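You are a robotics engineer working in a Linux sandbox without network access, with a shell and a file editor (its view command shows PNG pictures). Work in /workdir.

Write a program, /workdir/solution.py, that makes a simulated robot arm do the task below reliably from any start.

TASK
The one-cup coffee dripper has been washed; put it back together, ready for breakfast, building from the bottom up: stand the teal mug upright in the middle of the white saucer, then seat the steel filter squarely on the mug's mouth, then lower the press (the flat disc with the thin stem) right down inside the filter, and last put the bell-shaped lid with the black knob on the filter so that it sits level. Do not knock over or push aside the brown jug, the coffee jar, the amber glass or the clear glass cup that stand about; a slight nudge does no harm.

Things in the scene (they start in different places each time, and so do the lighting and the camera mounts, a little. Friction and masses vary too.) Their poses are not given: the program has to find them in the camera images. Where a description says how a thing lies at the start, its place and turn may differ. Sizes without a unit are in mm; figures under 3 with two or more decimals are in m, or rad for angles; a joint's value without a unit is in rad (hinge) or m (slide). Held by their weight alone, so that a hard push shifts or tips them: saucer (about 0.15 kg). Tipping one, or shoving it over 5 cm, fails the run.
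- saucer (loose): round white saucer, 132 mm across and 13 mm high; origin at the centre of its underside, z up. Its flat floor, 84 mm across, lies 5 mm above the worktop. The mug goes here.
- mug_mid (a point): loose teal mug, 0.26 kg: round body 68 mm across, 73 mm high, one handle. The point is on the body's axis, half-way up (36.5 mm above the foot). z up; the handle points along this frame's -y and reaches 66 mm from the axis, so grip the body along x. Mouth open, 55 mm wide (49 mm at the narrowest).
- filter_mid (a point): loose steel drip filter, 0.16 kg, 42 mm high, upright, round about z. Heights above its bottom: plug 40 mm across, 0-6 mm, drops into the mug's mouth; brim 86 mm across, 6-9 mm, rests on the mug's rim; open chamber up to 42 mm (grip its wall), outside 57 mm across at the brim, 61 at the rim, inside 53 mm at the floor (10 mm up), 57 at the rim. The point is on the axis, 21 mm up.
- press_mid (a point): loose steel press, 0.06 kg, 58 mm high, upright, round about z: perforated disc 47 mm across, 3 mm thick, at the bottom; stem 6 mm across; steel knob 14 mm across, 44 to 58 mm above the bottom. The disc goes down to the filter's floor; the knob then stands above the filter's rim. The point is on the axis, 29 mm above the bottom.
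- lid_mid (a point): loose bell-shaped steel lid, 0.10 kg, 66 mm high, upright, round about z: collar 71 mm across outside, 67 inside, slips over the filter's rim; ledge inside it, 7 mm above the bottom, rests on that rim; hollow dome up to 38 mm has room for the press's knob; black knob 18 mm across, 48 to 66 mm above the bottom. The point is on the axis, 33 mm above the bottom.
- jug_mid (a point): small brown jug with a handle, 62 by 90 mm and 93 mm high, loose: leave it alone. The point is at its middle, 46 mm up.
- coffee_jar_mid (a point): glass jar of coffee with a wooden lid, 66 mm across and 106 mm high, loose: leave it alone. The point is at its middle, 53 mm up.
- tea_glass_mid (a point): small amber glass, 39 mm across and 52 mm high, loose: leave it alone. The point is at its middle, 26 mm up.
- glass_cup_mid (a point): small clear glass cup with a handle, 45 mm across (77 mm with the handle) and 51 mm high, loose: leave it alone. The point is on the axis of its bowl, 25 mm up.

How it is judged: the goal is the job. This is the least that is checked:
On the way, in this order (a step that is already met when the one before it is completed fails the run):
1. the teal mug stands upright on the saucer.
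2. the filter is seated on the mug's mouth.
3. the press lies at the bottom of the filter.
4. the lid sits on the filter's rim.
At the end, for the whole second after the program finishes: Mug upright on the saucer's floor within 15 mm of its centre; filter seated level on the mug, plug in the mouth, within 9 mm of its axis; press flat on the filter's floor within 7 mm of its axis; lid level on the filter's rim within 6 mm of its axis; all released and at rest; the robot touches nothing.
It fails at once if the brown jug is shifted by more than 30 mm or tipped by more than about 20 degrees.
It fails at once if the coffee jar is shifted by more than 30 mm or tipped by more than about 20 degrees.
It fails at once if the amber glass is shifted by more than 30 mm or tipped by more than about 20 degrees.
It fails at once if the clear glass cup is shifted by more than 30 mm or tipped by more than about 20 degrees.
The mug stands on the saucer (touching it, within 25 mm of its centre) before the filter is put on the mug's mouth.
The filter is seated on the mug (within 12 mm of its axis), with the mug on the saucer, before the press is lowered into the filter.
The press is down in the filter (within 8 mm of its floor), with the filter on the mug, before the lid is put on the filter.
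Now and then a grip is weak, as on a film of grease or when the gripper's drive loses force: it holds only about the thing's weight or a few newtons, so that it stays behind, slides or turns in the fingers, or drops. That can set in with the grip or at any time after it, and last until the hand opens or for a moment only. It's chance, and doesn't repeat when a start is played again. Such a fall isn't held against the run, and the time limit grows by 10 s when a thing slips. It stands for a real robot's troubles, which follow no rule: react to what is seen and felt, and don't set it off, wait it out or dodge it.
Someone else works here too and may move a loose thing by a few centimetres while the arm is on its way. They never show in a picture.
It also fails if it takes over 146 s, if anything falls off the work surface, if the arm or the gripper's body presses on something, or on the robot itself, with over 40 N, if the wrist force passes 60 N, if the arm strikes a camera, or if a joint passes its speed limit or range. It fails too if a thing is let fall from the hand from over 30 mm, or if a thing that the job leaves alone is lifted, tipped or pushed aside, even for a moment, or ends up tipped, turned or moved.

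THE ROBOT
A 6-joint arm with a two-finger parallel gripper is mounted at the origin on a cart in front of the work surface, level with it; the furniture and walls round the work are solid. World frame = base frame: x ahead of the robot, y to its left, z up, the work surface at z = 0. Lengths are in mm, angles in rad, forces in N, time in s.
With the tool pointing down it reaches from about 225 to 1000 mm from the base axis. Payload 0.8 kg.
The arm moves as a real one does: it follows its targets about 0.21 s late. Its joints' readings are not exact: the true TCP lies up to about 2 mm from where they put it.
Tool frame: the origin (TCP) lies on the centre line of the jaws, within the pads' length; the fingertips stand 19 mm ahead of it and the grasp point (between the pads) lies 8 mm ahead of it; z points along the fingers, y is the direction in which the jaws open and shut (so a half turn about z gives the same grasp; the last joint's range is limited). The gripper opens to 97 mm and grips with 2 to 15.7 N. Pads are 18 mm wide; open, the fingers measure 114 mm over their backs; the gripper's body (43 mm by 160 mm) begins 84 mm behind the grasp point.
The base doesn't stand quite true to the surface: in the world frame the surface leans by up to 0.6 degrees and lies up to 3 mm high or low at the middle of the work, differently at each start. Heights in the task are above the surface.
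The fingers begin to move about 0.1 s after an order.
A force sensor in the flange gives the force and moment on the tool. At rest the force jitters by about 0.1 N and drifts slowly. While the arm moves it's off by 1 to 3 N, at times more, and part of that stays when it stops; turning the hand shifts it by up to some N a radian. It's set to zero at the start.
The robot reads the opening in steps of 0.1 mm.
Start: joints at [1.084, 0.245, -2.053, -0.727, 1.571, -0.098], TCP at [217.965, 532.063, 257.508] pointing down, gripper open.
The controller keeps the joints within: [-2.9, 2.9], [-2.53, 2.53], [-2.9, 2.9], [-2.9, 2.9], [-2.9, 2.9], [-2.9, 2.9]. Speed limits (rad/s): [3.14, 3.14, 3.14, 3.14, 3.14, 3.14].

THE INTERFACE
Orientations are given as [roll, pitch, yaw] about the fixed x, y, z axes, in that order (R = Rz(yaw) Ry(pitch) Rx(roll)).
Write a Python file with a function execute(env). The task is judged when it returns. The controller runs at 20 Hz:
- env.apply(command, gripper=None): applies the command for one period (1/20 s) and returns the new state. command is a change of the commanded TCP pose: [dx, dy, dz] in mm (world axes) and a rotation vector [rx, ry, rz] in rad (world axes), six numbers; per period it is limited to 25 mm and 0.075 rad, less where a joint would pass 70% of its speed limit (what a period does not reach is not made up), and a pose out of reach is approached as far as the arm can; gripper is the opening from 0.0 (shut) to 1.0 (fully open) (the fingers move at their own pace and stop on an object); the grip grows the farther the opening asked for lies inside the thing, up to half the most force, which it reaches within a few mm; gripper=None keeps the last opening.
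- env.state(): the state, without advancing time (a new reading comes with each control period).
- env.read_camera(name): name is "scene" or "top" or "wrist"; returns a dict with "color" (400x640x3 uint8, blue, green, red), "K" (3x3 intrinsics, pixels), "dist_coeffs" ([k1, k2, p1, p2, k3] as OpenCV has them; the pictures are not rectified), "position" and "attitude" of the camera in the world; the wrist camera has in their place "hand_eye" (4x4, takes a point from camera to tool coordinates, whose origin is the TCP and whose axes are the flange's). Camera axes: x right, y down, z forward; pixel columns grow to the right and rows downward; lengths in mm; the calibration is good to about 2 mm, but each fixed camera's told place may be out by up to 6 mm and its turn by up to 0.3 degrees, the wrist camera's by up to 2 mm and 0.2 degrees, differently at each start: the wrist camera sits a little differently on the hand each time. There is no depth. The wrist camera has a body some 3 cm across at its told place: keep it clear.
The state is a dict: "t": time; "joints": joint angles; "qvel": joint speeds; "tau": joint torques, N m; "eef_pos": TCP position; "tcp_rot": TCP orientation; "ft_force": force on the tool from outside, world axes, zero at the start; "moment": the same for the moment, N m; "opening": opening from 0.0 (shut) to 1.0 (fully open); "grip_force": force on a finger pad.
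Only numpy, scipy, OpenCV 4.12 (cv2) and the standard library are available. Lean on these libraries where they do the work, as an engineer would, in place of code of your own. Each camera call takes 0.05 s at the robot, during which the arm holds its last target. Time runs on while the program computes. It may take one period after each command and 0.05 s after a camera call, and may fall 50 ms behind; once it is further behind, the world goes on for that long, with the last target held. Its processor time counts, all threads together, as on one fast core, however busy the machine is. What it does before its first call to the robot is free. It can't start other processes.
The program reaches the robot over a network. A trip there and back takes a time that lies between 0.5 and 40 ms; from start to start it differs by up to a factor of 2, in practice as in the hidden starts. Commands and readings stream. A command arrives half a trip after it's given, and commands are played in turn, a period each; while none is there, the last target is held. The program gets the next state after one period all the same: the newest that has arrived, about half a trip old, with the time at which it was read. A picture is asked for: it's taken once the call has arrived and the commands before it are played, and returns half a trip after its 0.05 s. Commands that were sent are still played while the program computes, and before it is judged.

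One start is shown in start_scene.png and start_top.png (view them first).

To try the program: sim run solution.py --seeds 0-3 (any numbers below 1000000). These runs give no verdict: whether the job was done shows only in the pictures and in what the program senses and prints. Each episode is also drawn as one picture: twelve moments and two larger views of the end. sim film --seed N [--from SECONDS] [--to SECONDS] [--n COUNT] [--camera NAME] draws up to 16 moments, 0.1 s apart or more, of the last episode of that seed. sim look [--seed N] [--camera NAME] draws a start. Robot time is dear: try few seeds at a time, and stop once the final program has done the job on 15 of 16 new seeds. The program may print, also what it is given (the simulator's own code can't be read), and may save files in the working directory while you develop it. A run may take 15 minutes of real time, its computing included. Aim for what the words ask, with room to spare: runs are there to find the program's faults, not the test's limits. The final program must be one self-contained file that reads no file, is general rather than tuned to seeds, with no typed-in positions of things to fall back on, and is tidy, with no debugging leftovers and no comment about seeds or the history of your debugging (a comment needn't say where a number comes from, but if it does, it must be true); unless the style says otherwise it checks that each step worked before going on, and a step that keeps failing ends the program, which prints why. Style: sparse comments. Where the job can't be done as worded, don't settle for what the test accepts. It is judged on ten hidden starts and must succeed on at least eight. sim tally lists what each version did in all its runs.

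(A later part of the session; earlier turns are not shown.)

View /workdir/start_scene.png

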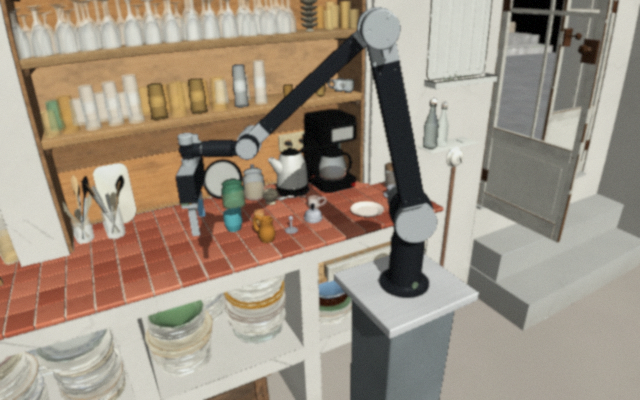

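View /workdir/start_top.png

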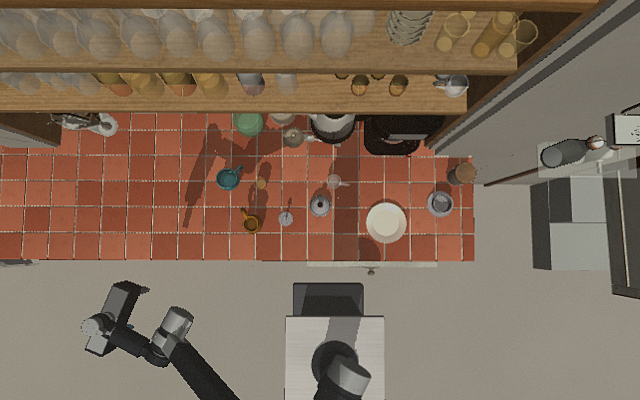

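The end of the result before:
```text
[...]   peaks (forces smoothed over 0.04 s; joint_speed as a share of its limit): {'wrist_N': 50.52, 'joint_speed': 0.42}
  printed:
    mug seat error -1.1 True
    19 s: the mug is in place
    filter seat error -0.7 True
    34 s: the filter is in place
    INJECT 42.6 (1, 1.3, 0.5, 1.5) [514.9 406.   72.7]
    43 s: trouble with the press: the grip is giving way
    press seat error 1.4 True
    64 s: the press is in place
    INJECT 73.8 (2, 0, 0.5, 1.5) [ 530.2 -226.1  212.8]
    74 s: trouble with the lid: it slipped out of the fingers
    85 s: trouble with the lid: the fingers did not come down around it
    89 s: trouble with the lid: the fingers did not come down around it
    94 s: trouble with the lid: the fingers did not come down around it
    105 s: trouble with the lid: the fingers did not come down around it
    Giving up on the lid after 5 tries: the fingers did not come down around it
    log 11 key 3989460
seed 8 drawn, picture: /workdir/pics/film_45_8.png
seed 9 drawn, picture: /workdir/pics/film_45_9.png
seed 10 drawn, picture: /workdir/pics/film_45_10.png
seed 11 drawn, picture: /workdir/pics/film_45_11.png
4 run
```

```bash
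cd /workdir; awk '/seed 10: /,/seed 8 drawn/' o.txt | grep -E '#|trouble' | awk '$1+0>48'; python3 - <<'E'
from show import *
ims=[]
for n,t in ((8,49),(11,73),(9,29)):
    L=load(n);ims+=[r['color'] for k,r,s in L['shots'] if s['t']>t and k=='wrist'][:(4 if n!=9 else 4)]
sheet(ims,3)
E
```

View /workdir/m.png

View /workdir/pics/film_45_10.png

```text
      49.4 #16 press r6 [ 404.6 -221.   132.7] d [0.8 0.9 2.7] sup 0.97 tilt 0.01 open 13.7 yaw -1.4
      49.4 #17 filter r16 [ 413.6 -285.4   69.8] d [ 0.  -0.8 -1.3] sup 0.96 tilt 0.00 open 13.7 yaw -1.4
    50 s: trouble with the press: it slipped out of the fingers
      59.1 #18 press r20 [ 416.  -285.3   83.6] d [2.5 0.1 3.8] sup 0.59 tilt 0.00 open 97.0 yaw -1.4
      59.1 #19 press r60 [ 418.2 -273.5    4.8] d [ 4.6 11.9  6.7] sup 0.56 tilt 0.02 open 97.0 yaw -1.4
      59.1 #20 press r60 [ 416.6 -282.9   75.1] d [ 3.   2.5 -4.7] sup 0.62 tilt 0.03 open 97.0 yaw -1.4
      63.5 #21 press r20 [ 646.8 -438.1   -7.4] d [-19.9   0.2  -5.5] sup 0.38 tilt 0.00 open 97.0 yaw 3.1
      63.5 #22 press r60 [ 637.  -397.    -8.4] d [-29.6  41.2 -10.5] sup 0.47 tilt 0.03 open 97.0 yaw 3.1
    64 s: trouble with the press: it does not stand upright anywhere
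      64.8 #23 press r20 [ 646.7 -438.    -7.3] d [-20.    0.2  -5.4] sup 0.37 tilt 0.00 open 97.0 yaw 3.1
      64.8 #24 press r60 [ 636.2 -397.7   -5.8] d [-30.4  40.6  -7.8] sup 0.46 tilt 0.04 open 97.0 yaw 3.1
      48.1 #17 press r20 [518.7 356.6  -8.1] d [-0.  -0.8 -1.6] sup 0.94 tilt 0.00 open 97.0 yaw 1.7
      50.4 #18 press r10 [518.4 356.4  -7.8] d [-0.3 -0.3  0.3] sup 0.94 tilt 0.00 open 40.0 yaw 1.7
      52.3 #19 press r6 [518.7 356.5   8.9] d [0.9 0.9 1.2] sup 0.98 tilt 0.00 open 13.7 yaw 1.7
      57.8 #20 press r6 [ 527.7 -212.7  129.8] d [0.7 1.8 4.2] sup 0.98 tilt 0.07 open 13.7 yaw 1.7
      57.8 #21 filter r16 [ 519.  -149.5   66.9] d [ 0.7  1.  -1. ] sup 0.89 tilt 0.00 open 13.7 yaw 1.7
      65.6 #22 lid r20 [439.7   7.8  -5.3] d [ 9.9 -2.6 -5.3] sup 0.96 tilt 0.00 open 97.0 yaw 1.7
      68.0 #23 lid r10 [439.4   7.9  -4.2] d [-0.2  0.1  1.1] sup 0.94 tilt 0.00 open 44.0 yaw 1.7
      70.0 #24 lid r6 [439.5   7.9  13.2] d [0.9 1.3 1.8] sup 0.95 tilt 0.02 open 17.7 yaw 1.7
      73.7 #25 lid r6 [ 531.  -224.9  152.4] d [1.  1.3 1.8] sup 0.92 tilt 0.02 open 17.7 yaw 1.7
      73.7 #26 filter r16 [ 519.2 -149.2   65.7] d [ 0.3  0.3 -1.2] sup 0.86 tilt 0.00 open 17.7 yaw 1.7
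    74 s: trouble with the lid: it slipped out of the fingers
      78.3 #27 lid r20 [ 525.9 -159.4   97. ] d [ 1.9 20.3 -3.6] sup 0.34 tilt 0.00 open 97.0 yaw 1.7
      78.3 #28 lid r60 [ 514.3 -150.1   87.8] d [ -9.7  29.6 -12.9] sup 0.47 tilt 0.01 open 97.0 yaw 1.7
      78.3 #29 lid r60 [ 522.7 -160.2  -11.3] d [-1.4 19.4 -7.1] sup 0.82 tilt 0.07 open 97.0 yaw 1.7
      80.4 #30 lid r20 [ 528.1 -165.1   -3. ] d [ 5.4 -4.9  8.3] sup 0.78 tilt 0.00 open 97.0 yaw 1.9
      80.4 #31 lid r60 [ 527.7 -165.2   -1.6] d [ 5.  -5.   5.7] sup 0.79 tilt 0.04 open 97.0 yaw 1.9
      83.5 #32 lid r10 [ 535.3 -167.    -2.5] d [ 7.3 -1.9  0.5] sup 0.62 tilt 0.00 open 44.0 yaw 2.1
    85 s: trouble with the lid: the fingers did not come down around it
      85.6 #33 lid r20 [ 529.7 -163.5   -8. ] d [ 1.6  1.6 -5. ] sup 0.78 tilt 0.00 open 97.0 yaw 2.1
      85.6 #34 lid r60 [ 529.7 -163.8   -7.9] d [ 1.7  1.4 -8.8] sup 0.79 tilt 0.03 open 97.0 yaw 2.1
      88.5 #35 lid r10 [ 537.  -161.8   -5.5] d [7.3 1.7 2.4] sup 0.50 tilt 0.00 open 44.0 yaw 2.2
    89 s: trouble with the lid: the fingers did not come down around it
      90.5 #36 lid r20 [ 530.1 -159.8   -0.2] d [0.5 3.8 7.8] sup 0.77 tilt 0.00 open 97.0 yaw 2.2
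      90.5 #37 lid r60 [ 532.9 -162.7   -9.2] d [ 3.2  0.9 -5.3] sup 0.79 tilt 0.05 open 97.0 yaw 2.2
      93.3 #38 lid r10 [ 538.5 -162.6    2.5] d [ 8.3 -2.8  2.7] sup 0.44 tilt 0.00 open 44.0 yaw 2.4
    94 s: trouble with the lid: the fingers did not come down around it
      95.4 #39 lid r20 [ 533.2 -158.6   -0.8] d [ 3.1  1.1 -0.6] sup 0.79 tilt 0.00 open 97.0 yaw 2.4
      95.4 #40 lid r60 [ 533.3 -159.    -2.9] d [ 3.2  0.8 -6.7] sup 0.83 tilt 0.05 open 97.0 yaw 2.4
      98.9 #41 lid r20 [ 524.9 -179.5  -13. ] d [ -8.3 -20.8 -12.2] sup 0.30 tilt 0.00 open 97.0 yaw -0.6
      98.9 #42 lid r60 [ 485.6 -125.1   20.7] d [-47.6  33.6  17.5] sup 0.55 tilt 0.06 open 97.0 yaw -0.6
      100.2 #43 lid r20 [ 505.  -140.5   33.8] d [ 19.4 -15.4  13.1] sup 0.51 tilt 0.00 open 97.0 yaw -0.6
      100.2 #44 lid r60 [ 509.4 -145.6    6.4] d [ 23.8 -20.6 -14.3] sup 0.62 tilt 0.05 open 97.0 yaw -0.6
      100.2 #45 lid r60 [ 507.3 -144.4   -1.8] d [ 21.7 -19.4   2.4] sup 0.76 tilt 0.04 open 97.0 yaw -0.6
      101.7 #46 lid r20 [ 498.2 -144.    -4. ] d [-9.1  0.5 -2.3] sup 0.76 tilt 0.00 open 97.0 yaw -0.4
      101.7 #47 lid r60 [ 498.  -143.6   -6.7] d [-9.3  0.9 -9. ] sup 0.77 tilt 0.04 open 97.0 yaw -0.4
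      104.3 #48 lid r10 [ 507.1 -150.7    5.2] d [ 8.9 -6.7  9.2] sup 0.72 tilt 0.00 open 44.0 yaw -0.2
    105 s: trouble with the lid: the fingers did not come down around it
```

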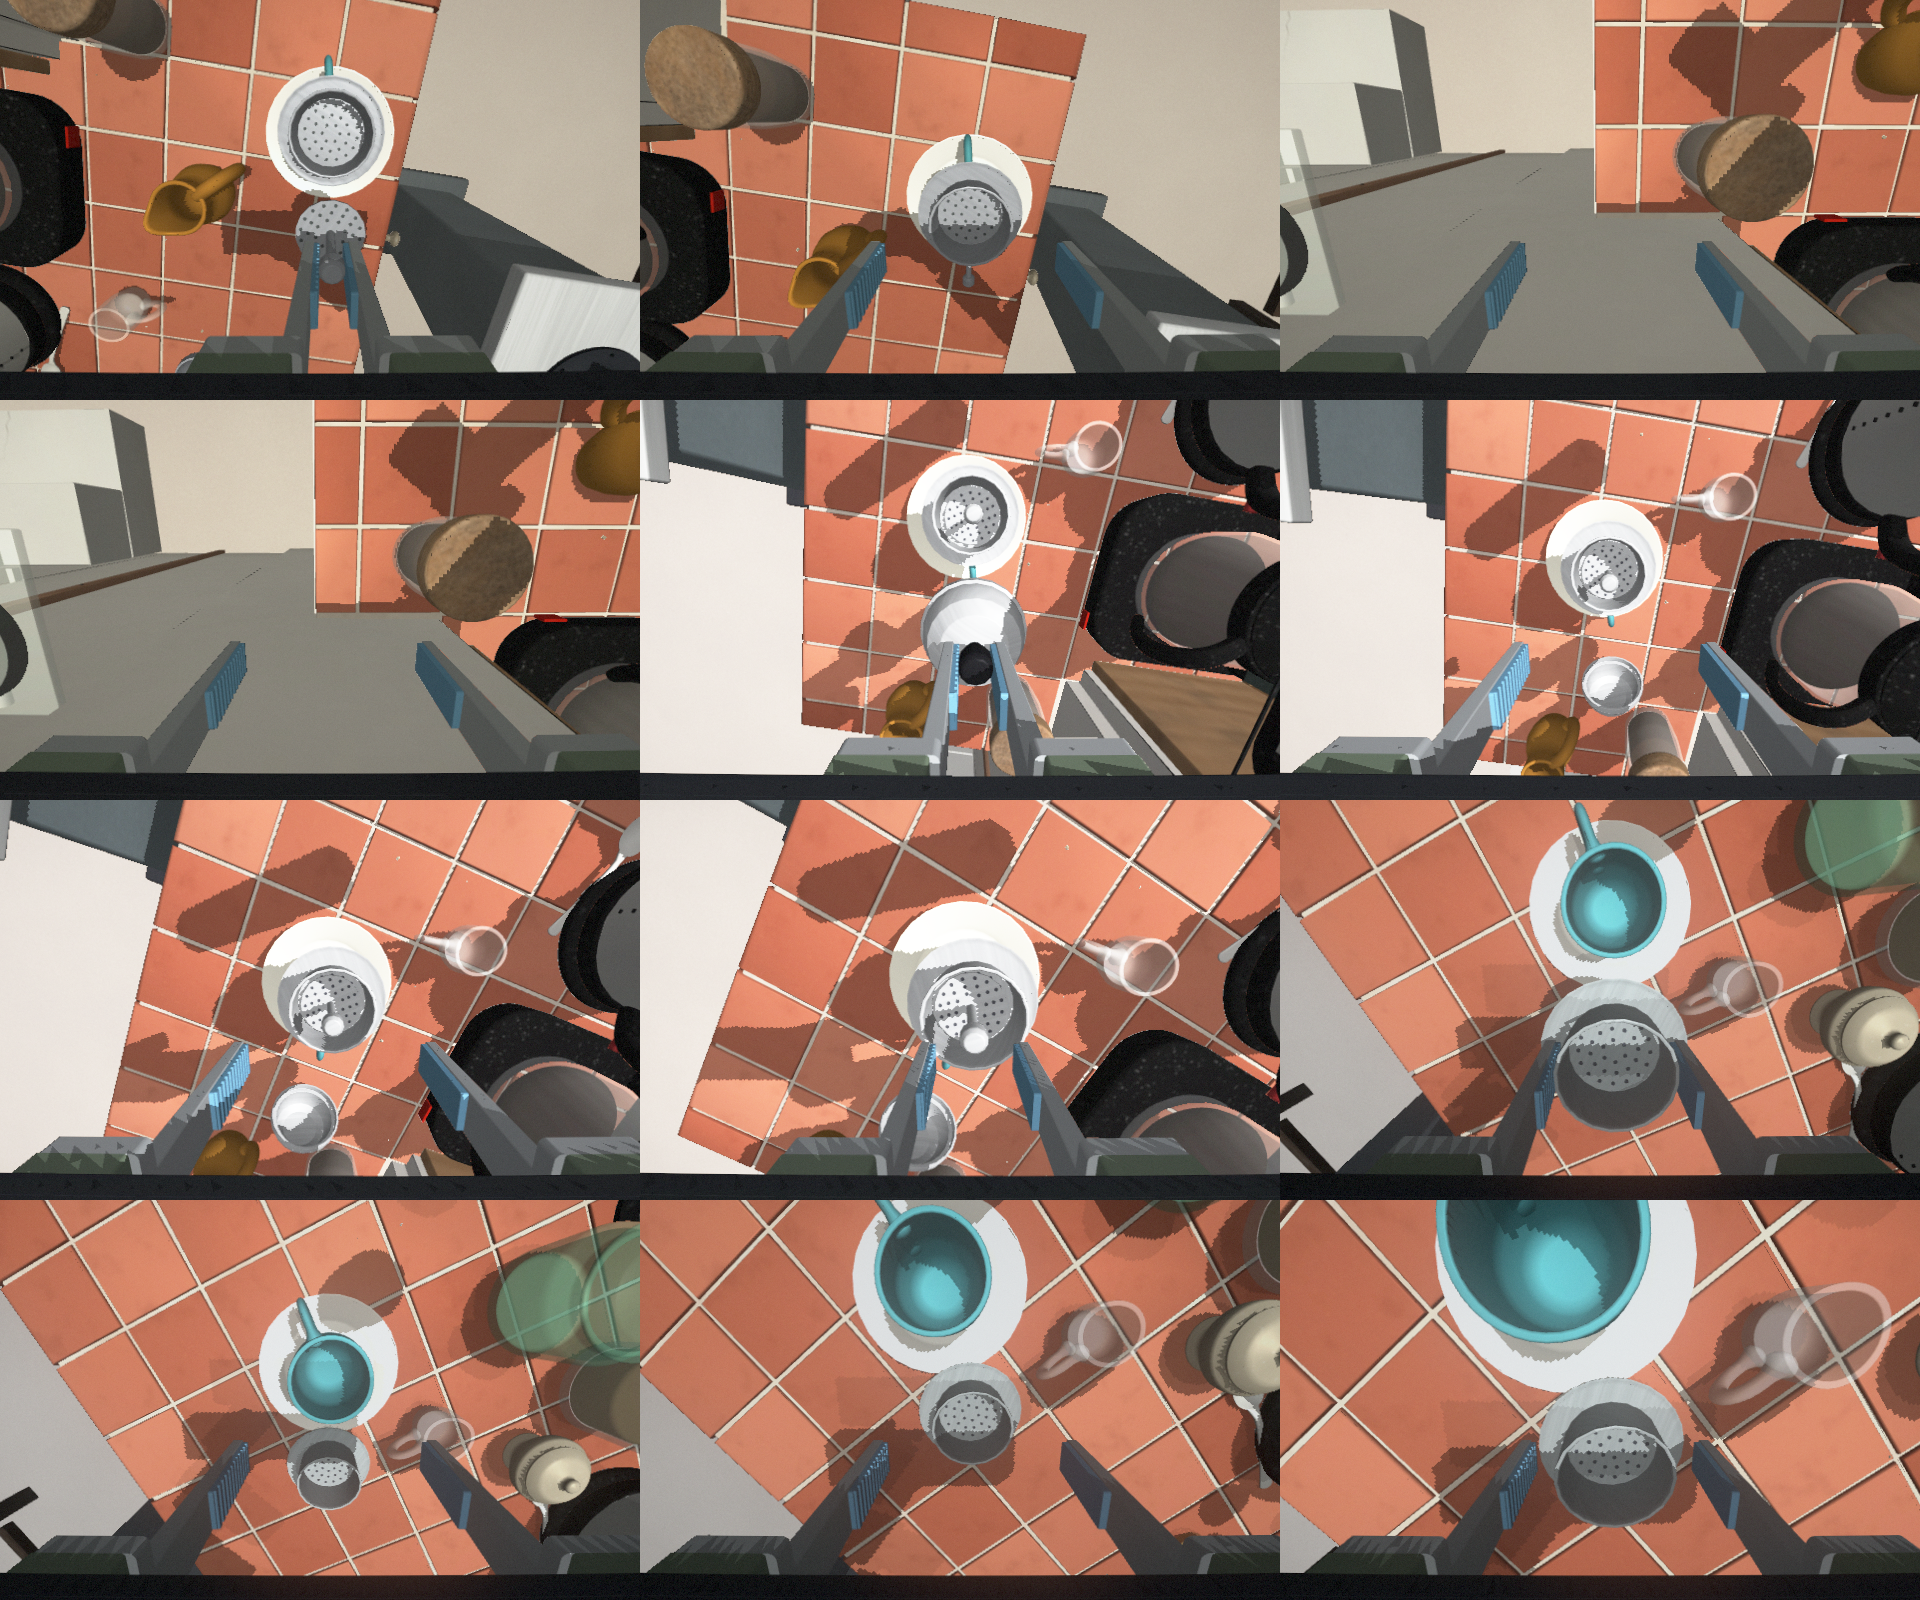

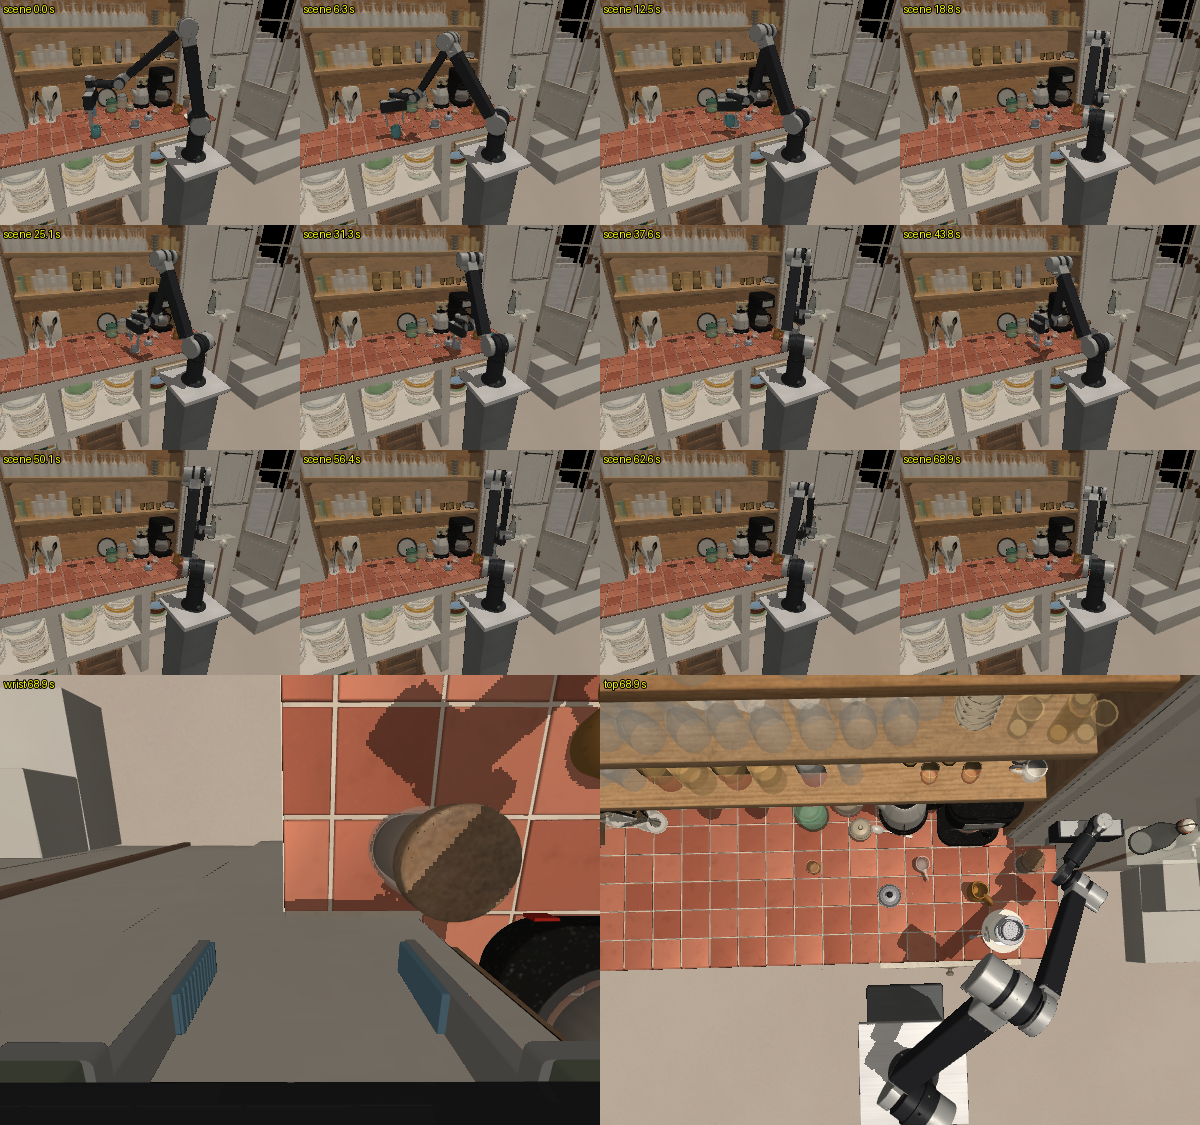

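```bash
cd /workdir; python3 - <<'E'
s=open('part_vision.py').read()
def rep(a,b,n=1):
    global s
    assert s.count(a)==n,(s.count(a),a); s=s.replace(a,b)
rep("    blur: float = 1.0 ","    black: float = 0    # height of a black spot on the axis, if there is one\n    blur: float = 1.0 ")
rep("(9.2, 61), (6, 66)))),","(9.2, 61), (6, 66))),\n                black=58),")
rep('''    return Fit(start + change[:3], attitude[:, 2], support)
''','''    if kind.black:
        spot = view.project(position + kind.black * attitude[:, 2]) + box((-3, 0, 3), (-3, 0, 3), 0)[:, :2]
        if np.median(sample(view.image, spot[None])) > 0.7 * np.median(sample(view.image, (0.85 * uv + 0.15 * uv.mean(0))[None])):
            support /= 2
    return Fit(start + change[:3], attitude[:, 2], support)
''')
rep('''        spot = view.project(position + kind.black * attitude[:, 2]) + box((-3, 0, 3), (-3, 0, 3), 0)[:, :2]
        if np.median(sample(view.image, spot[None])) > 0.7 * np.median(sample(view.image, (0.85 * uv + 0.15 * uv.mean(0))[None])):
''','''        spot = view.project(position + kind.black * attitude[:, 2]) + box((-3, 0, 3), (-3, 0, 3), 0)[:, :2]
        body = (0.85 * uv + 0.15 * uv.mean(0))[sort == 0]
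        if np.median(sample(view.image, spot[None])) > 0.7 * np.median(sample(view.image, body[None])):
''')
rep('''def rotation(rpy)''','''def back_wall(y):
    """How far ahead the hand may go before it meets the wall, the shelf or an appliance."""
    return np.interp(y, (-70, -40), (670, 694))


def box(x, y, z):
    return np.array(np.meshgrid(x, y, z)).reshape(3, -1).T


def rotation(rpy)''')
rep('''def box(x, y, z):
    return np.array(np.meshgrid(x, y, z)).reshape(3, -1).T


def wrist_view''','def wrist_view')
rep("(x > COUNTER_X[0] + 8) & (x < COUNTER_X[1] + 5) & (y > COUNTER_Y[0] + 8)","(x > COUNTER_X[0] + 8) & (x < back_wall(y) + 5) & (y > COUNTER_Y[0] + 8)")
rep('''        around = self.mean(like * self.counter,''','''        if kind.solids:
            like *= self.counter  # the floor and the wall are as grey as steel
        around = self.mean(like * self.counter,''')
rep("distance(places, near) > 65]","distance(places, near) > within]")
rep("others, near=None):","others, near=None, within=65):")
open('part_vision.py','w').write(s)

s=open('part_robot.py').read()
rep("np.interp(points[..., 1], (-70, -40), (670, 694))","back_wall(points[..., 1])")
rep('''    """Room between the hand and the wall, shelf and appliances at the back of the counter."""\n''','''    """Room between the hand, with its camera, and the back wall."""\n''')
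rep('''        self.zero = 0
''','''        self.last_held = None
        self.zero = 0
''')
rep('''        if self.wary and (self.opening < self.held_width - 0.6 or self.state["grip_force"] < 3):
''','''        if self.state["grip_force"] > 0.3:
            self.last_held = self.position
        if self.wary and (self.opening < self.held_width - 0.6 or self.state["grip_force"] < 3):
''')
rep("arm.held_width = arm.opening\n","arm.held_width, arm.last_held = arm.opening, arm.position\n")
rep("xy, seat = arm.position[:2], self.seat(step)","xy, seat = arm.last_held[:2], self.seat(step)")
rep('''find(name, self.others(name))
        if score < 0.35 *''','''find(name, self.others(name), self.where[name], 300)
        if score < 0.5 *''')
rep('''        arm, start = self.arm, self.arm.pose[:2]
''','''        arm, start = self.arm, self.arm.pose[:2]
        if wall_gap(goal, yaw) < -4:
            raise Trouble("the hand does not fit between it and the wall")
''')
rep('''        sides = np.linspace(-1.2, 1.2, 9)
        spots = seat[:2] - (radius + 40) * unit(yaws[:, None] + sides)
''','''        # From further out, a thing that slips falls clear of the stack and the saucer.
        sides, stand_off = box(np.linspace(-1.2, 1.2, 9), (40,) if step.name == "mug" else (50, 70), 0)[:, :2].T
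        spots = seat[:2] - (radius + stand_off)[:, None] * unit(yaws[:, None] + sides)
''')
rep('''around) + 2 * sides ** 2
''','''around)
        view_cost += 2 * sides ** 2 + (70 - stand_off) / 8
''')
rep('''        cost = crowding(place[:2], place[2] + step.tcp, yaws, hand_discs(step.opening), self.others(step.name))
''','''        discs = np.vstack([hand_discs(step.opening), SIGHT_LINE])
        cost = crowding(place[:2], place[2] + step.tcp, yaws, discs, self.others(step.name))
''')
rep("TRIES = 5\n","TRIES = 5\nSIGHT_LINE = (45, 0, 12, 15)  # the wrist camera's view of the grip, as a disc of the hand\n")
rep('''            fit = fit_outline(view, kind, guess, 20, 8)
            if fit.support < 0.8:''','''            fit = self.possible(step, fit_outline(view, kind, guess, 20, 8))
            if fit.support < 0.8:''')
rep('''                loose = best_of([fit_outline(view, kind, np.r_[guess[:2], z], 60, 8, 0.1) for z in levels])
''','''                loose = best_of([self.possible(step, fit_outline(view, kind, np.r_[guess[:2], z], 60, 8, 0.1))
                                 for z in levels])
''')
rep('''    def locate(self, step):''','''    def possible(self, step, fit):
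        """Discredit a fit that puts the thing inside the stack or in mid-air."""
        seat, z = self.seat(step), fit.position[2]
        off_axis = distance(fit.position, seat)
        on_stack = off_axis < 45 and -6 < z - seat[2] < 45
        beside = abs(z - self.ground) < 25 and (not self.built or off_axis > 25 + KINDS[step.name].disc[0])
        return fit if on_stack or beside else replace(fit, support=0)

    def locate(self, step):''')
rep("arm.move_z(grip[2], 70, push=5)","arm.move_z(grip[2], 45, push=4)")
rep("arm.move_z(z + slow, 70, push=4)","arm.move_z(z + slow, 45, push=4)")
rep('''        arm, seat = self.arm, self.seat(step)
        self.where[step.name] = seat
''','''        arm, seat = self.arm, self.seat(step)
''')
rep('''        self.release(step)
        return there
''','''        self.release(step)
        self.where[step.name] = seat if there else np.r_[self.where[step.name][:2], self.ground]
        return there
''')
rep('''        if is_press and distance(self.where["press"], self.seat(step)) < 30 and self.feels_seated(step):
''','''        if is_press and self.where["press"][2] > self.ground + 40 and self.feels_seated(step):
''')
rep('''        except Dropped as drop:
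            trouble = drop
''','''        except Trouble as more:
            trouble = more
''')
rep('''                if tries[step.name] == TRIES or self.arm.state["t"] > TIME_LIMIT:
''','''                stuck = self.arm.held_width is not None
                if stuck or tries[step.name] == TRIES or self.arm.state["t"] > TIME_LIMIT:
''')
open('part_robot.py','w').write(s)
E
python3 mk.py; python3 t1.py; python3 - <<'E'
from show import *
np.set_printoptions(precision=1,suppress=True)
for n in range(12):
    L=load(n);o=[]
    for F in L['fits']:
      if F[1]=='lid':
        f=fit_outline(view(L,F),KINDS['lid'],F[2],F[7],4,0.03);o.append('%.2f/%.2f'%(f.support,F[5]))
    print(n,*o)
E
echo '{10:{3:(2,0,.5,1.5)}, 11:{4:(2,0,.5,1.5)}, 12:{2:(2,1.6,.5,1.5)},13:{3:(2,1.7,.5,1.5)}}' > inject.txt
sim run dev.py --seeds 10-13 > o.txt; grep -v '^ *[0-9.]* #' o.txt
```

```text
1.6277201050000016
saucer [0.76 0.47] [23 23] [0.9 0.6]
mug [0.32 0.23] [20 20] [0.88 0.79]
jug [0.33 0.25] [15 15] [0.77 0.68]
jar [0.52 0.23] [20 17] [0.7  0.41]
filter [0.78 0.34] [7 7] [0.93 0.47]
lid [0.69 0.59] [17 17] [0.9  0.73]
press [0.79 0.34] [17 16] [0.93 0.47]
amber glass [0.48 0.26] [6 8] [0.65 0.53]
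glass cup [0.51 0.06] [13 19] [0.6  0.23]
0 0.95/0.73 0.93/0.79 0.90/0.85 0.91/0.82 0.88/0.72
1 0.91/0.93 0.94/0.96 0.89/0.89 0.89/0.90 0.89/0.90
2 0.89/0.91 0.81/0.83 0.86/0.89 0.88/0.86 0.68/0.69
3 0.95/0.97 0.95/0.98 0.89/0.90 0.87/0.87 0.91/0.93
4 0.94/0.95 0.89/0.92 0.92/0.94 0.90/0.94 0.82/0.84
5 0.97/0.97 0.95/0.93 0.94/0.94 0.89/0.89 0.90/0.90
6 0.95/0.94 0.91/0.90 0.93/0.93 0.91/0.91 0.89/0.89
7 0.94/0.94 0.92/0.91 0.90/0.90 0.86/0.86 0.85/0.85
8
9 0.96/0.95 0.96/0.96 0.92/0.92 0.91/0.91 0.88/0.88
10 0.94/0.94 0.93/0.93 0.95/0.95 0.92/0.91 0.89/0.89 0.83/0.83 0.85/0.85
11 0.97/0.96 0.96/0.94 0.95/0.95 0.92/0.92 0.18/0.34 0.34/0.47 0.37/0.82 0.39/0.78 0.39/0.79 0.31/0.62 0.39/0.78 0.38/0.79 0.27/0.50 0.40/0.77 0.40/0.79 0.39/0.44 0.39/0.79 0.39/0.83 0.15/0.30 0.22/0.55 0.25/0.51 0.26/0.62 0.37/0.76 0.38/0.76 0.37/0.77 0.37/0.72
seed 10: ran (76.01 s, 2.74 s of it while the program computed)
  peaks (forces smoothed over 0.04 s; joint_speed as a share of its limit): {'wrist_N': 8.77, 'joint_speed': 0.41}
  printed:
    mug seat error -1.4 True
    22 s: the mug is in place
    filter seat error -1.3 True
    40 s: the filter is in place
    INJECT 50.4 (2, 0, 0.5, 1.5) [ 398.8 -192.1  185.5]
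    51 s: trouble with the press: it slipped out of the fingers
    59 s: trouble with the press: it is nowhere to be seen
    64 s: trouble with the press: it is nowhere to be seen
    69 s: trouble with the press: it is nowhere to be seen
    75 s: trouble with the press: it is nowhere to be seen
    Giving up on the press after 5 tries: it is nowhere to be seen
    log 12 key 4254787
seed 11: ran (89.13 s, 2.16 s of it while the program computed)
  peaks (forces smoothed over 0.04 s; joint_speed as a share of its limit): {'wrist_N': 9.77, 'joint_speed': 0.38}
  printed:
    mug seat error -1.1 True
    20 s: the mug is in place
    filter seat error -0.8 True
    36 s: the filter is in place
    press seat error -1.9 True
    56 s: the press is in place
    INJECT 66.6 (2, 0, 0.5, 1.5) [ 489.9 -252.6  213.7]
    67 s: trouble with the lid: it slipped out of the fingers
    lid seat error 1.7 True
    88 s: the lid is in place
    log 14 key 3989460
seed 12: ran (95.4 s, 2.55 s of it while the program computed)
  peaks (forces smoothed over 0.04 s; joint_speed as a share of its limit): {'wrist_N': 15.59, 'joint_speed': 0.41}
  printed:
    mug seat error -0.7 True
    18 s: the mug is in place
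    INJECT 28.4 (2, 1.6, 0.5, 1.5) [457.1 -82.7 130.7]
    filter seat error 11.5 True
    31 s: trouble with the filter: it has slid or turned in the fingers
    filter seat error -0.7 True
    55 s: the filter is in place
    press seat error -1.7 True
    72 s: the press is in place
    lid seat error 1.1 True
    94 s: the lid is in place
    log 13 key 3987397
seed 13: ran (85.28 s, 2.4 s of it while the program computed)
  peaks (forces smoothed over 0.04 s; joint_speed as a share of its limit): {'wrist_N': 9.69, 'joint_speed': 0.37}; upsets: ['mug was moved 32 mm at 3.1 s']
  printed:
    mug seat error -0.3 True
    21 s: the mug is in place
    filter seat error -1.0 True
    37 s: the filter is in place
    45 s: trouble with the press: the grip is giving way
    press seat error -0.7 True
    65 s: the press is in place
    lid seat error 0.9 True
    84 s: the lid is in place
    log 15 key 4350966
seed 10 drawn, picture: /workdir/pics/film_49_10.png
seed 11 drawn, picture: /workdir/pics/film_49_11.png
seed 12 drawn, picture: /workdir/pics/film_49_12.png
seed 13 drawn, picture: /workdir/pics/film_49_13.png
4 run
```

```bash
cd /workdir; python3 tr.py 15 44 45.6; awk '/seed 10: /,/seed 11: /' o.txt | awk '$1+0>50 && $1+0<60';  awk '/seed 12: /,/seed 13: /' o.txt | awk '$1+0>26 && $1+0<56'; python3 - <<'E'
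from show import *
ims=[]
for n,t,m in ((12,50,3),(13,26,6)):
    L=load(n);ims+=[r['color'] for k,r,s in L['shots'] if s['t']>t and k=='wrist'][:m]
sheet(ims,3)
E
```

View /workdir/m.png

```text
44.00 [514.4  78.8  55.1] dz -0.06 [ 5.9  2.2 -0.2] 40.0 0.0
44.05 [514.4  78.8  55.1] dz -0.03 [ 6.1  2.3 -0. ] 40.0 0.0
44.10 [514.4  78.8  55.1] dz -0.01 [ 5.9  2.2 -0.1] 40.0 0.0
44.15 [514.4  78.8  55.1] dz 0.00 [ 6.1  2.1 -0.2] 40.0 0.0
44.20 [514.4  78.8  55.1] dz 0.00 [ 5.9  2.3 -0.3] 40.0 0.0
44.25 [514.4  78.8  55.1] dz 0.00 [ 6.1  2.2 -0.3] 36.8 0.0
44.30 [514.4  78.8  55.1] dz 0.00 [ 5.9  2.2 -0. ] 30.8 0.0
44.35 [514.4  78.8  55.1] dz 0.00 [ 5.9  2.2 -0.3] 23.9 0.0
44.40 [514.4  78.8  55.1] dz 0.00 [ 6.4  2.3 -0.1] 16.6 0.5
44.45 [514.3  78.7  55.1] dz 0.00 [6.5 1.7 0.9] 13.7 7.9
44.50 [514.3  78.8  55.1] dz 0.00 [6.3 2.2 1. ] 13.7 7.8
44.55 [514.3  78.8  55.1] dz 0.00 [6.3 2.1 1.1] 13.7 7.8
44.60 [514.2  78.8  55. ] dz 0.20 [5.9 1.9 0. ] 13.8 4.4
44.65 [514.3  78.8  55. ] dz 0.37 [ 5.9  2.3 -0.4] 13.9 2.0
44.70 [514.2  78.8  55. ] dz 0.00 [ 6.2  2.4 -0.4] 13.9 1.9
44.75 [514.1  78.7  54.9] dz 0.00 [ 6.   2.1 -0. ] 13.9 1.8
44.80 [514.   78.7  54.8] dz 0.00 [5.8 2.2 0.2] 13.9 1.8
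44.85 [513.9  78.7  54.8] dz 0.00 [5.8 2.6 0.2] 13.9 1.8
44.90 [513.9  78.8  54.8] dz 0.00 [5.8 2.  0.1] 13.9 1.8
44.95 [513.8  79.   54.7] dz 1.18 [ 5.6  2.4 -0. ] 13.9 1.8
45.00 [513.7  79.2  54.6] dz -0.07 [5.7 2.1 0.1] 13.9 1.8
45.05 [513.4  79.5  54.5] dz -0.13 [6.1 1.7 0.1] 13.9 1.8
45.10 [513.3  79.7  54.5] dz -0.36 [ 5.9  1.9 -0.3] 13.9 1.8
45.15 [513.3  79.9  54.9] dz -0.50 [5.5 1.8 0.1] 13.9 1.8
45.20 [513.4  80.1  55.2] dz -0.53 [5.9 1.8 0.1] 13.9 1.8
45.25 [513.4  80.2  55.4] dz -0.48 [ 5.9  1.8 -0.1] 13.9 1.8
45.30 [513.4  80.2  55.4] dz -0.45 [6.  1.6 0. ] 13.9 1.8
45.35 [513.4  80.2  55.4] dz -0.45 [ 6.1  1.9 -0.1] 13.9 1.8
45.40 [513.4  80.2  55.4] dz -0.45 [ 6.   1.9 -0.1] 13.9 1.8
45.45 [513.6  80.3  55.5] dz -0.45 [ 5.7  2.1 -0.2] 13.9 1.8
45.50 [514.   80.3  55.8] dz -0.45 [ 6.1  1.7 -0. ] 13.9 1.8
45.55 [514.3  80.3  56.1] dz -0.45 [ 5.8  1.6 -0.3] 13.9 1.8
45.60 [514.6  80.3  56.3] dz -0.45 [ 5.9  1.6 -0.1] 13.9 1.8
      50.3 #16 press r6 [ 399.5 -191.2  129.6] d [0.8 0.8 1.2] sup 0.97 tilt 0.01 open 13.7 yaw -1.4
      50.3 #17 filter r16 [ 413.4 -285.9   69.7] d [-0.1 -1.2 -1.4] sup 0.95 tilt 0.00 open 13.7 yaw -1.4
    51 s: trouble with the press: it slipped out of the fingers
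      57.0 #18 press r20 [ 391.1 -187.    13. ] d [-7.8  5.2 15.1] sup 0.28 tilt 0.00 open 97.0 yaw 1.7
      57.0 #19 press r60 [ 362.4 -145.8   -6.4] d [-36.5  46.4  -8.2] sup 0.33 tilt 0.03 open 97.0 yaw 1.7
    59 s: trouble with the press: it is nowhere to be seen
      26.8 #9 filter r6 [ 405.8 -183.1   95.7] d [0.3 0.1 0.7] sup 0.95 tilt 0.02 open 60.0 yaw 1.1
      26.8 #10 mug r16 [457.4 -82.4   6.5] d [ 0.8 -0.3 -0. ] sup 1.00 tilt 0.00 open 60.0 yaw 1.1
      31.3 #11 filter r6 [ 405.7 -183.8   84.9] d [ -1.2  -1.4 -10.5] sup 0.95 tilt 0.04 open 59.4 yaw 1.1
    31 s: trouble with the filter: it has slid or turned in the fingers
      40.3 #12 filter r20 [ 406.2 -186.     1.5] d [-1.1 -2.  -1.1] sup 0.93 tilt 0.00 open 97.0 yaw -1.5
      43.8 #13 filter r10 [ 406.  -185.6    2. ] d [-0.2  0.3  0.4] sup 0.93 tilt 0.00 open 88.0 yaw -1.6
      45.7 #14 filter r6 [ 406.7 -185.5   18.5] d [0.4 0.1 0.8] sup 0.95 tilt 0.01 open 60.4 yaw -1.6
      49.3 #15 filter r6 [456.1  31.1  96.1] d [0.4 0.  0.9] sup 0.89 tilt 0.01 open 60.4 yaw -1.6
      49.3 #16 mug r16 [456.  -83.5   6.5] d [-1.4 -1.1 -0. ] sup 0.98 tilt 0.00 open 60.4 yaw -1.6
      55.2 #17 filter r14 [457.2 -84.1  72.3] d [ 1.2 -0.5 -1.2] sup 0.84 tilt 0.01 open 97.0 yaw -1.6
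    55 s: the filter is in place
```

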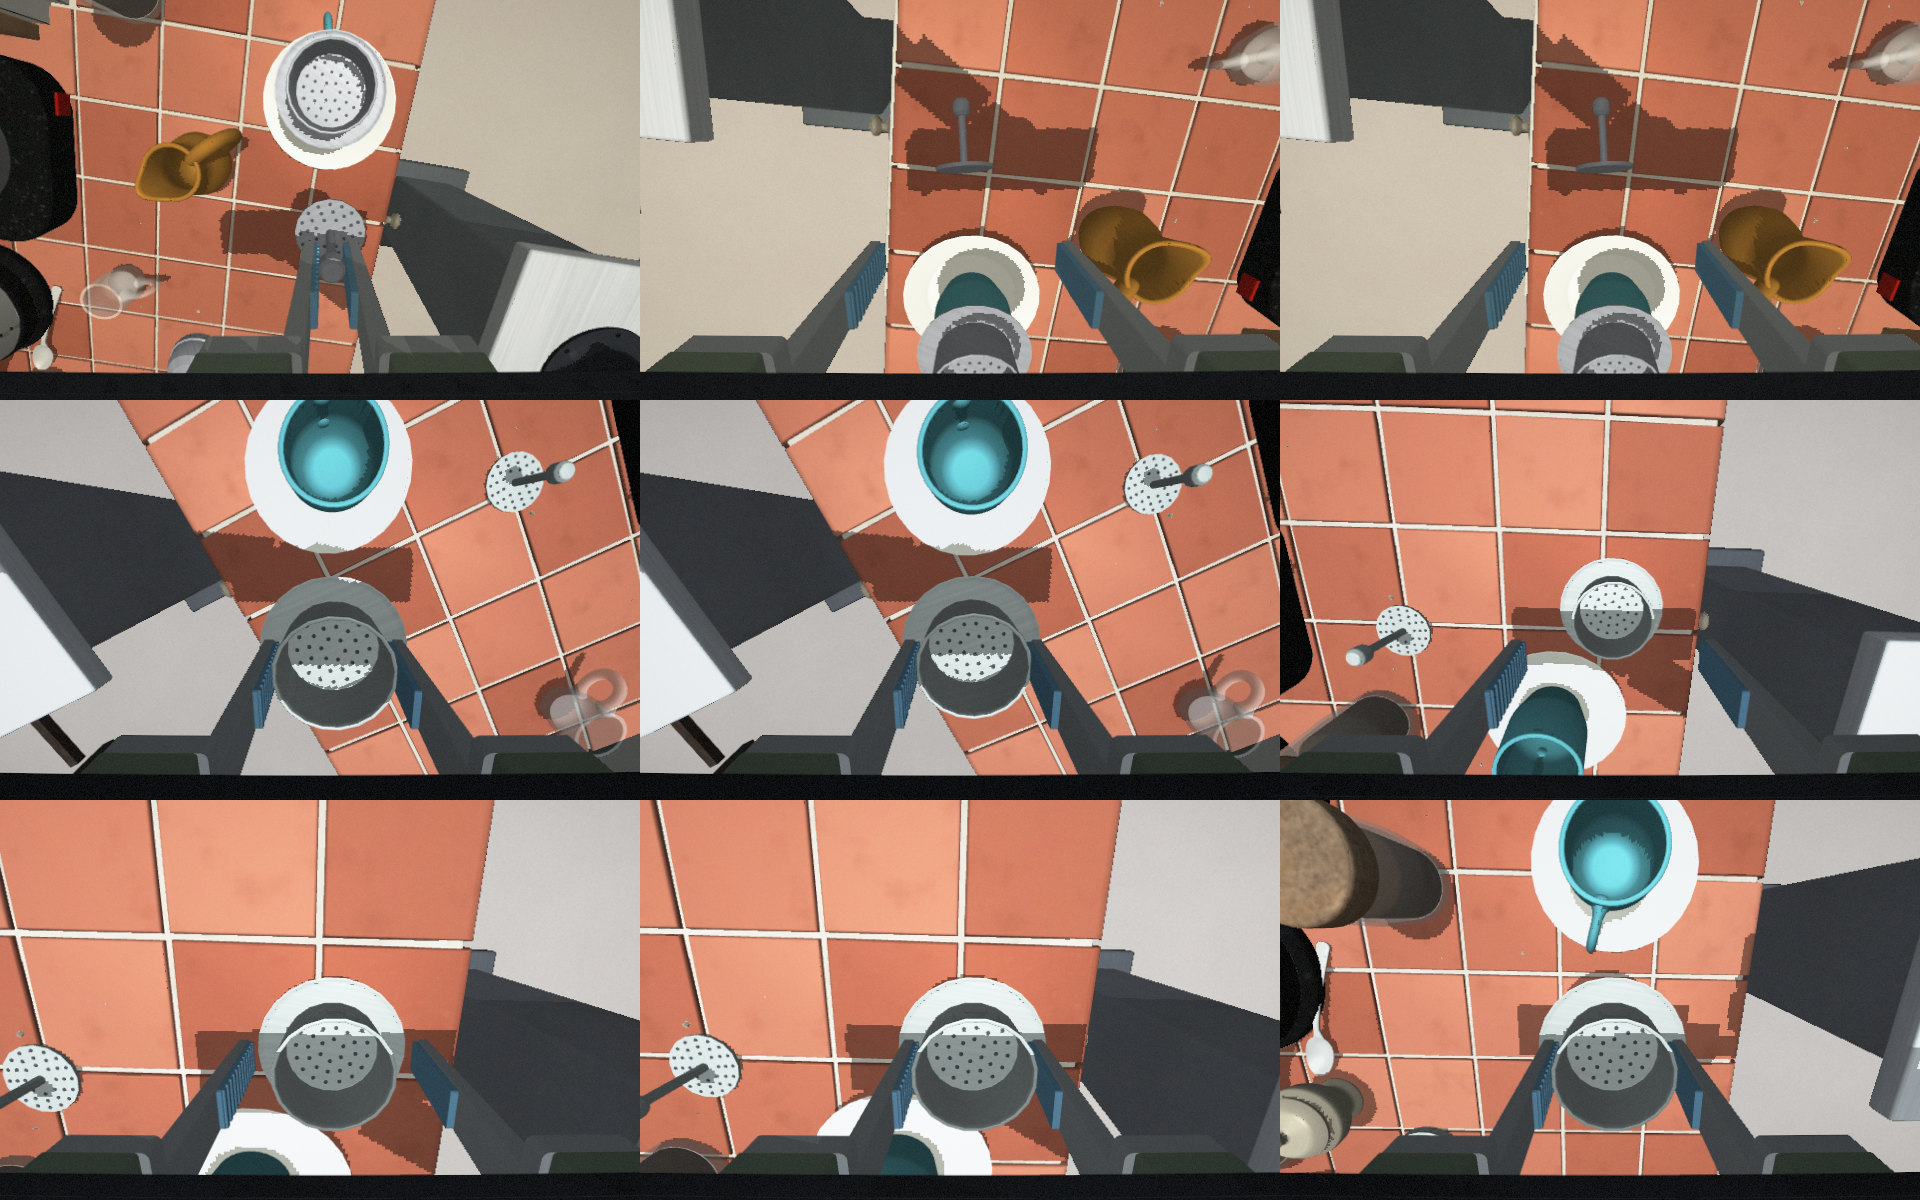

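```bash
cd /workdir; python3 - <<'E'
s=open('part_robot.py').read()
a='''        self.in_hand(step, arm.wrist_view())
'''
assert a in s
s=s.replace(a,a+"        self.refresh(step.name)\n")
open('part_robot.py','w').write(s)
E
python3 mk.py; cat > t5.py <<'E'
from solution import *
import pickle,glob
for f in sorted(glob.glob('d/top_*')):
    c=pickle.load(open(f,'rb'))['top'];P=Plan(View(c,rotation(c['attitude']),c['position']))
    J=Job.__new__(Job);J.where={};J.built=0;J.handle=None;J.arm=Arm.__new__(Arm);J.arm.pose=np.array([218,532,257,1.18])
    for n in KINDS:J.where[n]=np.r_[P.find(n,J.where)[0],0]
    o=f[6:8]
    for st in STEPS:
        y=J.grip_yaw(st);p=J.where[st.name];g,z=gaps(p[:2],y,hand_discs(st.opening),J.others(st.name));cl=np.maximum(g,st.tcp-z).min()
        ys,sp,co=J.place_options(st);b=(co+.5*abs(ys-y)).argmin();s=J.seat(st)
        o+=' | %s cl %3d wall %3d/%3d/%3d D%3d x%3d'%(st.name[0],cl,wall_gap(p[:2],y),wall_gap(sp[b],ys[b]),wall_gap(s[:2],ys[b]),distance(sp[b],s),sp[b][0])
        J.where[st.name]=s;J.built+=1;J.arm.pose=np.r_[s,ys[b]]
    print(o)
E
python3 t5.py; echo '{}' > inject.txt; sim run dev.py --seeds 20,21,23,25 > o.txt; grep -v '^ *[0-9.]* #' o.txt; awk '/#/{for(i=1;i<=NF;i++)if($i=="sup"&&$(i+1)<0.78)print}' o.txt
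```

```text
00 | m cl  22 wall  22/ 23/ 74 D 74 x597 | f cl  83 wall 209/ 26/ 64 D113 x584 | p cl  42 wall  94/ 33/ 64 D 94 x578 | l cl  72 wall  33/ 28/ 64 D106 x582
01 | m cl  27 wall 124/ 95/ 37 D 74 x520 | f cl  25 wall  34/133/ 28 D112 x474 | p cl  17 wall 137/117/ 26 D 94 x487 | l cl  72 wall 123/125/ 24 D106 x477
02 | m cl  39 wall 189/ 70/ 37 D 74 x518 | f cl  60 wall 125/ 88/ 37 D112 x500 | p cl  76 wall 184/ 79/ 37 D 93 x508 | l cl  38 wall 156/132/ 28 D105 x446
03 | m cl  43 wall 189/138/110 D 73 x448 | f cl  64 wall 196/153/110 D113 x434 | p cl  25 wall  29/146/110 D 93 x441 | l cl  46 wall 161/150/110 D105 x436
04 | m cl  64 wall 112/173/120 D 74 x439 | f cl 126 wall 176/214/124 D113 x401 | p cl  24 wall  21/194/129 D 94 x426 | l cl  34 wall 122/210/118 D106 x400
05 | m cl  32 wall 146/103/ 79 D 74 x507 | f cl  26 wall  72/112/ 79 D112 x498 | p cl  68 wall 119/107/ 79 D 94 x503 | l cl  46 wall  20/ 84/ 82 D105 x529
06 | m cl  11 wall  86/125/ 63 D 74 x486 | f cl  35 wall 189/169/ 56 D113 x435 | p cl  53 wall 151/148/ 55 D 94 x456 | l cl  76 wall 153/158/ 56 D105 x447
07 | m cl  69 wall 114/163/134 D 74 x448 | f cl  46 wall  78/178/134 D113 x432 | p cl  26 wall 104/171/134 D 94 x440 | l cl  61 wall  21/176/134 D105 x435
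08 | m cl  30 wall 166/ 67/ 32 D 74 x521 | f cl  84 wall 169/102/ 36 D113 x489 | p cl  26 wall 141/ 91/ 36 D 94 x500 | l cl  31 wall 183/114/ 41 D105 x482
09 | m cl  63 wall 215/ 51/ 27 D 74 x559 | f cl  16 wall  17/ 63/ 27 D113 x547 | p cl  13 wall  82/ 57/ 27 D 93 x553 | l cl  72 wall 143/ 61/ 27 D106 x549
10 | m cl 181 wall 179/187/174 D 73 x399 | f cl  25 wall 157/132/174 D113 x455 | p cl  41 wall  82/139/174 D 94 x447 | l cl  66 wall  84/135/174 D106 x452
11 | m cl  46 wall  76/ 83/ 83 D 74 x506 | f cl  23 wall 173/112/ 80 D112 x474 | p cl 151 wall 113/107/ 80 D 94 x480 | l cl  56 wall 181/110/ 80 D105 x476
12 | m cl  25 wall  84/178/137 D 74 x412 | f cl  42 wall 158/184/134 D113 x404 | p cl  13 wall  17/ 74/174 D 94 x530 | l cl  28 wall  19/ 67/168 D106 x530
13 | m cl  23 wall  87/175/158 D 73 x435 | f cl  92 wall 196/183/158 D113 x427 | p cl  30 wall  99/224/165 D 94 x393 | l cl  18 wall  81/215/161 D106 x398
14 | m cl  22 wall 112/ 96/159 D 74 x537 | f cl  23 wall  19/ 64/152 D112 x562 | p cl  13 wall  41/214/147 D 94 x407 | l cl  72 wall  68/190/139 D105 x422
15 | m cl  23 wall  37/145/121 D 73 x465 | f cl  46 wall  34/143/122 D113 x467 | p cl  40 wall  91/139/122 D 93 x471 | l cl  94 wall  88/142/122 D105 x469
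16 | m cl  52 wall 140/ 66/ 20 D 74 x527 | f cl  20 wall 120/104/ 23 D112 x491 | p cl  21 wall 103/ 91/ 23 D 94 x505 | l cl  31 wall 131/ 99/ 23 D106 x496
17 | m cl  52 wall 133/181/114 D 74 x402 | f cl  47 wall  20/ 44/135 D112 x560 | p cl 175 wall 100/ 73/120 D 94 x516 | l cl  80 wall 147/ 78/117 D106 x509
18 | m cl  63 wall 132/ 82/ 57 D 73 x528 | f cl  53 wall 181/161/ 49 D113 x442 | p cl  16 wall  47/117/ 62 D 93 x498 | l cl  46 wall 172/124/ 62 D106 x491
19 | m cl  50 wall  19/ 33/ 99 D 73 x604 | f cl  23 wall 110/ 28/ 84 D112 x595 | p cl  68 wall 174/ 19/ 79 D 94 x598 | l cl  40 wall 132/ 59/ 73 D106 x552
20 | m cl  22 wall 100/217/156 D 74 x396 | f cl 106 wall 178/ 79/174 D113 x552 | p cl  75 wall 184/ 96/167 D 93 x528 | l cl  17 wall  20/ 87/183 D105 x553
21 | m cl  11 wall  25/167/137 D 74 x420 | f cl  45 wall 119/182/137 D112 x405 | p cl  23 wall 163/161/137 D 94 x425 | l cl  18 wall  85/151/137 D105 x436
22 | m cl  79 wall 181/122/ 97 D 73 x464 | f cl  49 wall 119/191/102 D113 x400 | p cl  46 wall 155/179/ 89 D 93 x400 | l cl  22 wall  56/179/100 D106 x411
23 | m cl  45 wall  85/ 69/ 19 D 73 x525 | f cl  39 wall 221/ 98/ 19 D113 x496 | p cl  81 wall 151/ 84/ 19 D 94 x510 | l cl  25 wall  80/ 93/ 19 D106 x501
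24 | m cl  52 wall 215/150/118 D 74 x462 | f cl  58 wall  20/ 42/143 D113 x594 | p cl  33 wall 208/ 81/117 D 93 x530 | l cl  32 wall  62/ 76/117 D106 x534
25 | m cl  61 wall  27/144/121 D 73 x466 | f cl  79 wall 214/156/121 D112 x454 | p cl  53 wall  14/ 77/124 D 93 x536 | l cl  61 wall  50/ 71/124 D105 x542
26 | m cl  80 wall  35/ 90/ 64 D 73 x521 | f cl  26 wall 116/ 88/ 64 D113 x522 | p cl  23 wall  47/110/ 66 D 93 x502 | l cl  72 wall  77/116/ 66 D106 x496
27 | m cl  22 wall 135/192/151 D 73 x398 | f cl  46 wall  36/ 88/201 D113 x552 | p cl  26 wall 132/ 91/159 D 93 x507 | l cl  46 wall 123/ 82/159 D106 x516
28 | m cl  31 wall  92/ 94/ 74 D 74 x516 | f cl  21 wall  22/ 29/ 87 D113 x594 | p cl  59 wall  88/ 28/ 78 D 93 x586 | l cl  44 wall 135/ 32/ 75 D106 x579
29 | m cl  22 wall 142/218/181 D 73 x394 | f cl  47 wall  20/192/179 D112 x420 | p cl  28 wall  40/163/179 D 93 x448 | l cl  38 wall  56/161/179 D106 x450
seed 20: ran (81.11 s, 3.14 s of it while the program computed)
  peaks (forces smoothed over 0.04 s; joint_speed as a share of its limit): {'wrist_N': 6.97, 'joint_speed': 0.45}; upsets: ['mug was moved 26 mm at 3.3 s']
  printed:
    mug seat error 2.6 True
    23 s: the mug is in place
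    filter seat error -0.3 True
    41 s: the filter is in place
    press seat error -1.7 True
    61 s: the press is in place
    lid seat error 2.3 True
    80 s: the lid is in place
    log 18 key 4250881
seed 21: ran (77.02 s, 3.37 s of it while the program computed)
  peaks (forces smoothed over 0.04 s; joint_speed as a share of its limit): {'wrist_N': 9.75, 'joint_speed': 0.25}
  printed:
    mug seat error -3.0 True
    20 s: the mug is in place
    filter seat error -1.1 True
    37 s: the filter is in place
    press seat error -1.0 True
    59 s: the press is in place
    lid seat error 1.3 True
    76 s: the lid is in place
    log 16 key 4384386
seed 23: ran (73.28 s, 2.92 s of it while the program computed)
  peaks (forces smoothed over 0.04 s; joint_speed as a share of its limit): {'wrist_N': 7.33, 'joint_speed': 0.41}; upsets: ['mug was moved 27 mm at 1.9 s']
  printed:
    mug seat error -1.3 True
    22 s: the mug is in place
    filter seat error -1.1 True
    39 s: the filter is in place
    press seat error -1.7 True
    55 s: the press is in place
    lid seat error 1.2 True
    72 s: the lid is in place
    log 17 key 4053305
seed 25: ran (82.88 s, 3.52 s of it while the program computed)
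  peaks (forces smoothed over 0.04 s; joint_speed as a share of its limit): {'wrist_N': 6.07, 'joint_speed': 0.36}
  printed:
    mug seat error -1.1 True
    19 s: the mug is in place
    filter seat error -1.1 True
    39 s: the filter is in place
    press seat error -0.4 True
    62 s: the press is in place
    lid seat error 1.4 True
    81 s: the lid is in place
    log 19 key 4193883
seed 20 drawn, picture: /workdir/pics/film_53_20.png
seed 21 drawn, picture: /workdir/pics/film_53_21.png
seed 23 drawn, picture: /workdir/pics/film_53_23.png
seed 25 drawn, picture: /workdir/pics/film_53_25.png
4 run
      4.7 #0 mug r20 [ 474.6 -353.6   -0.4] d [-10.6  -8.9  -0.4] sup 0.53 tilt 0.00 open 97.0 yaw 0.5
```

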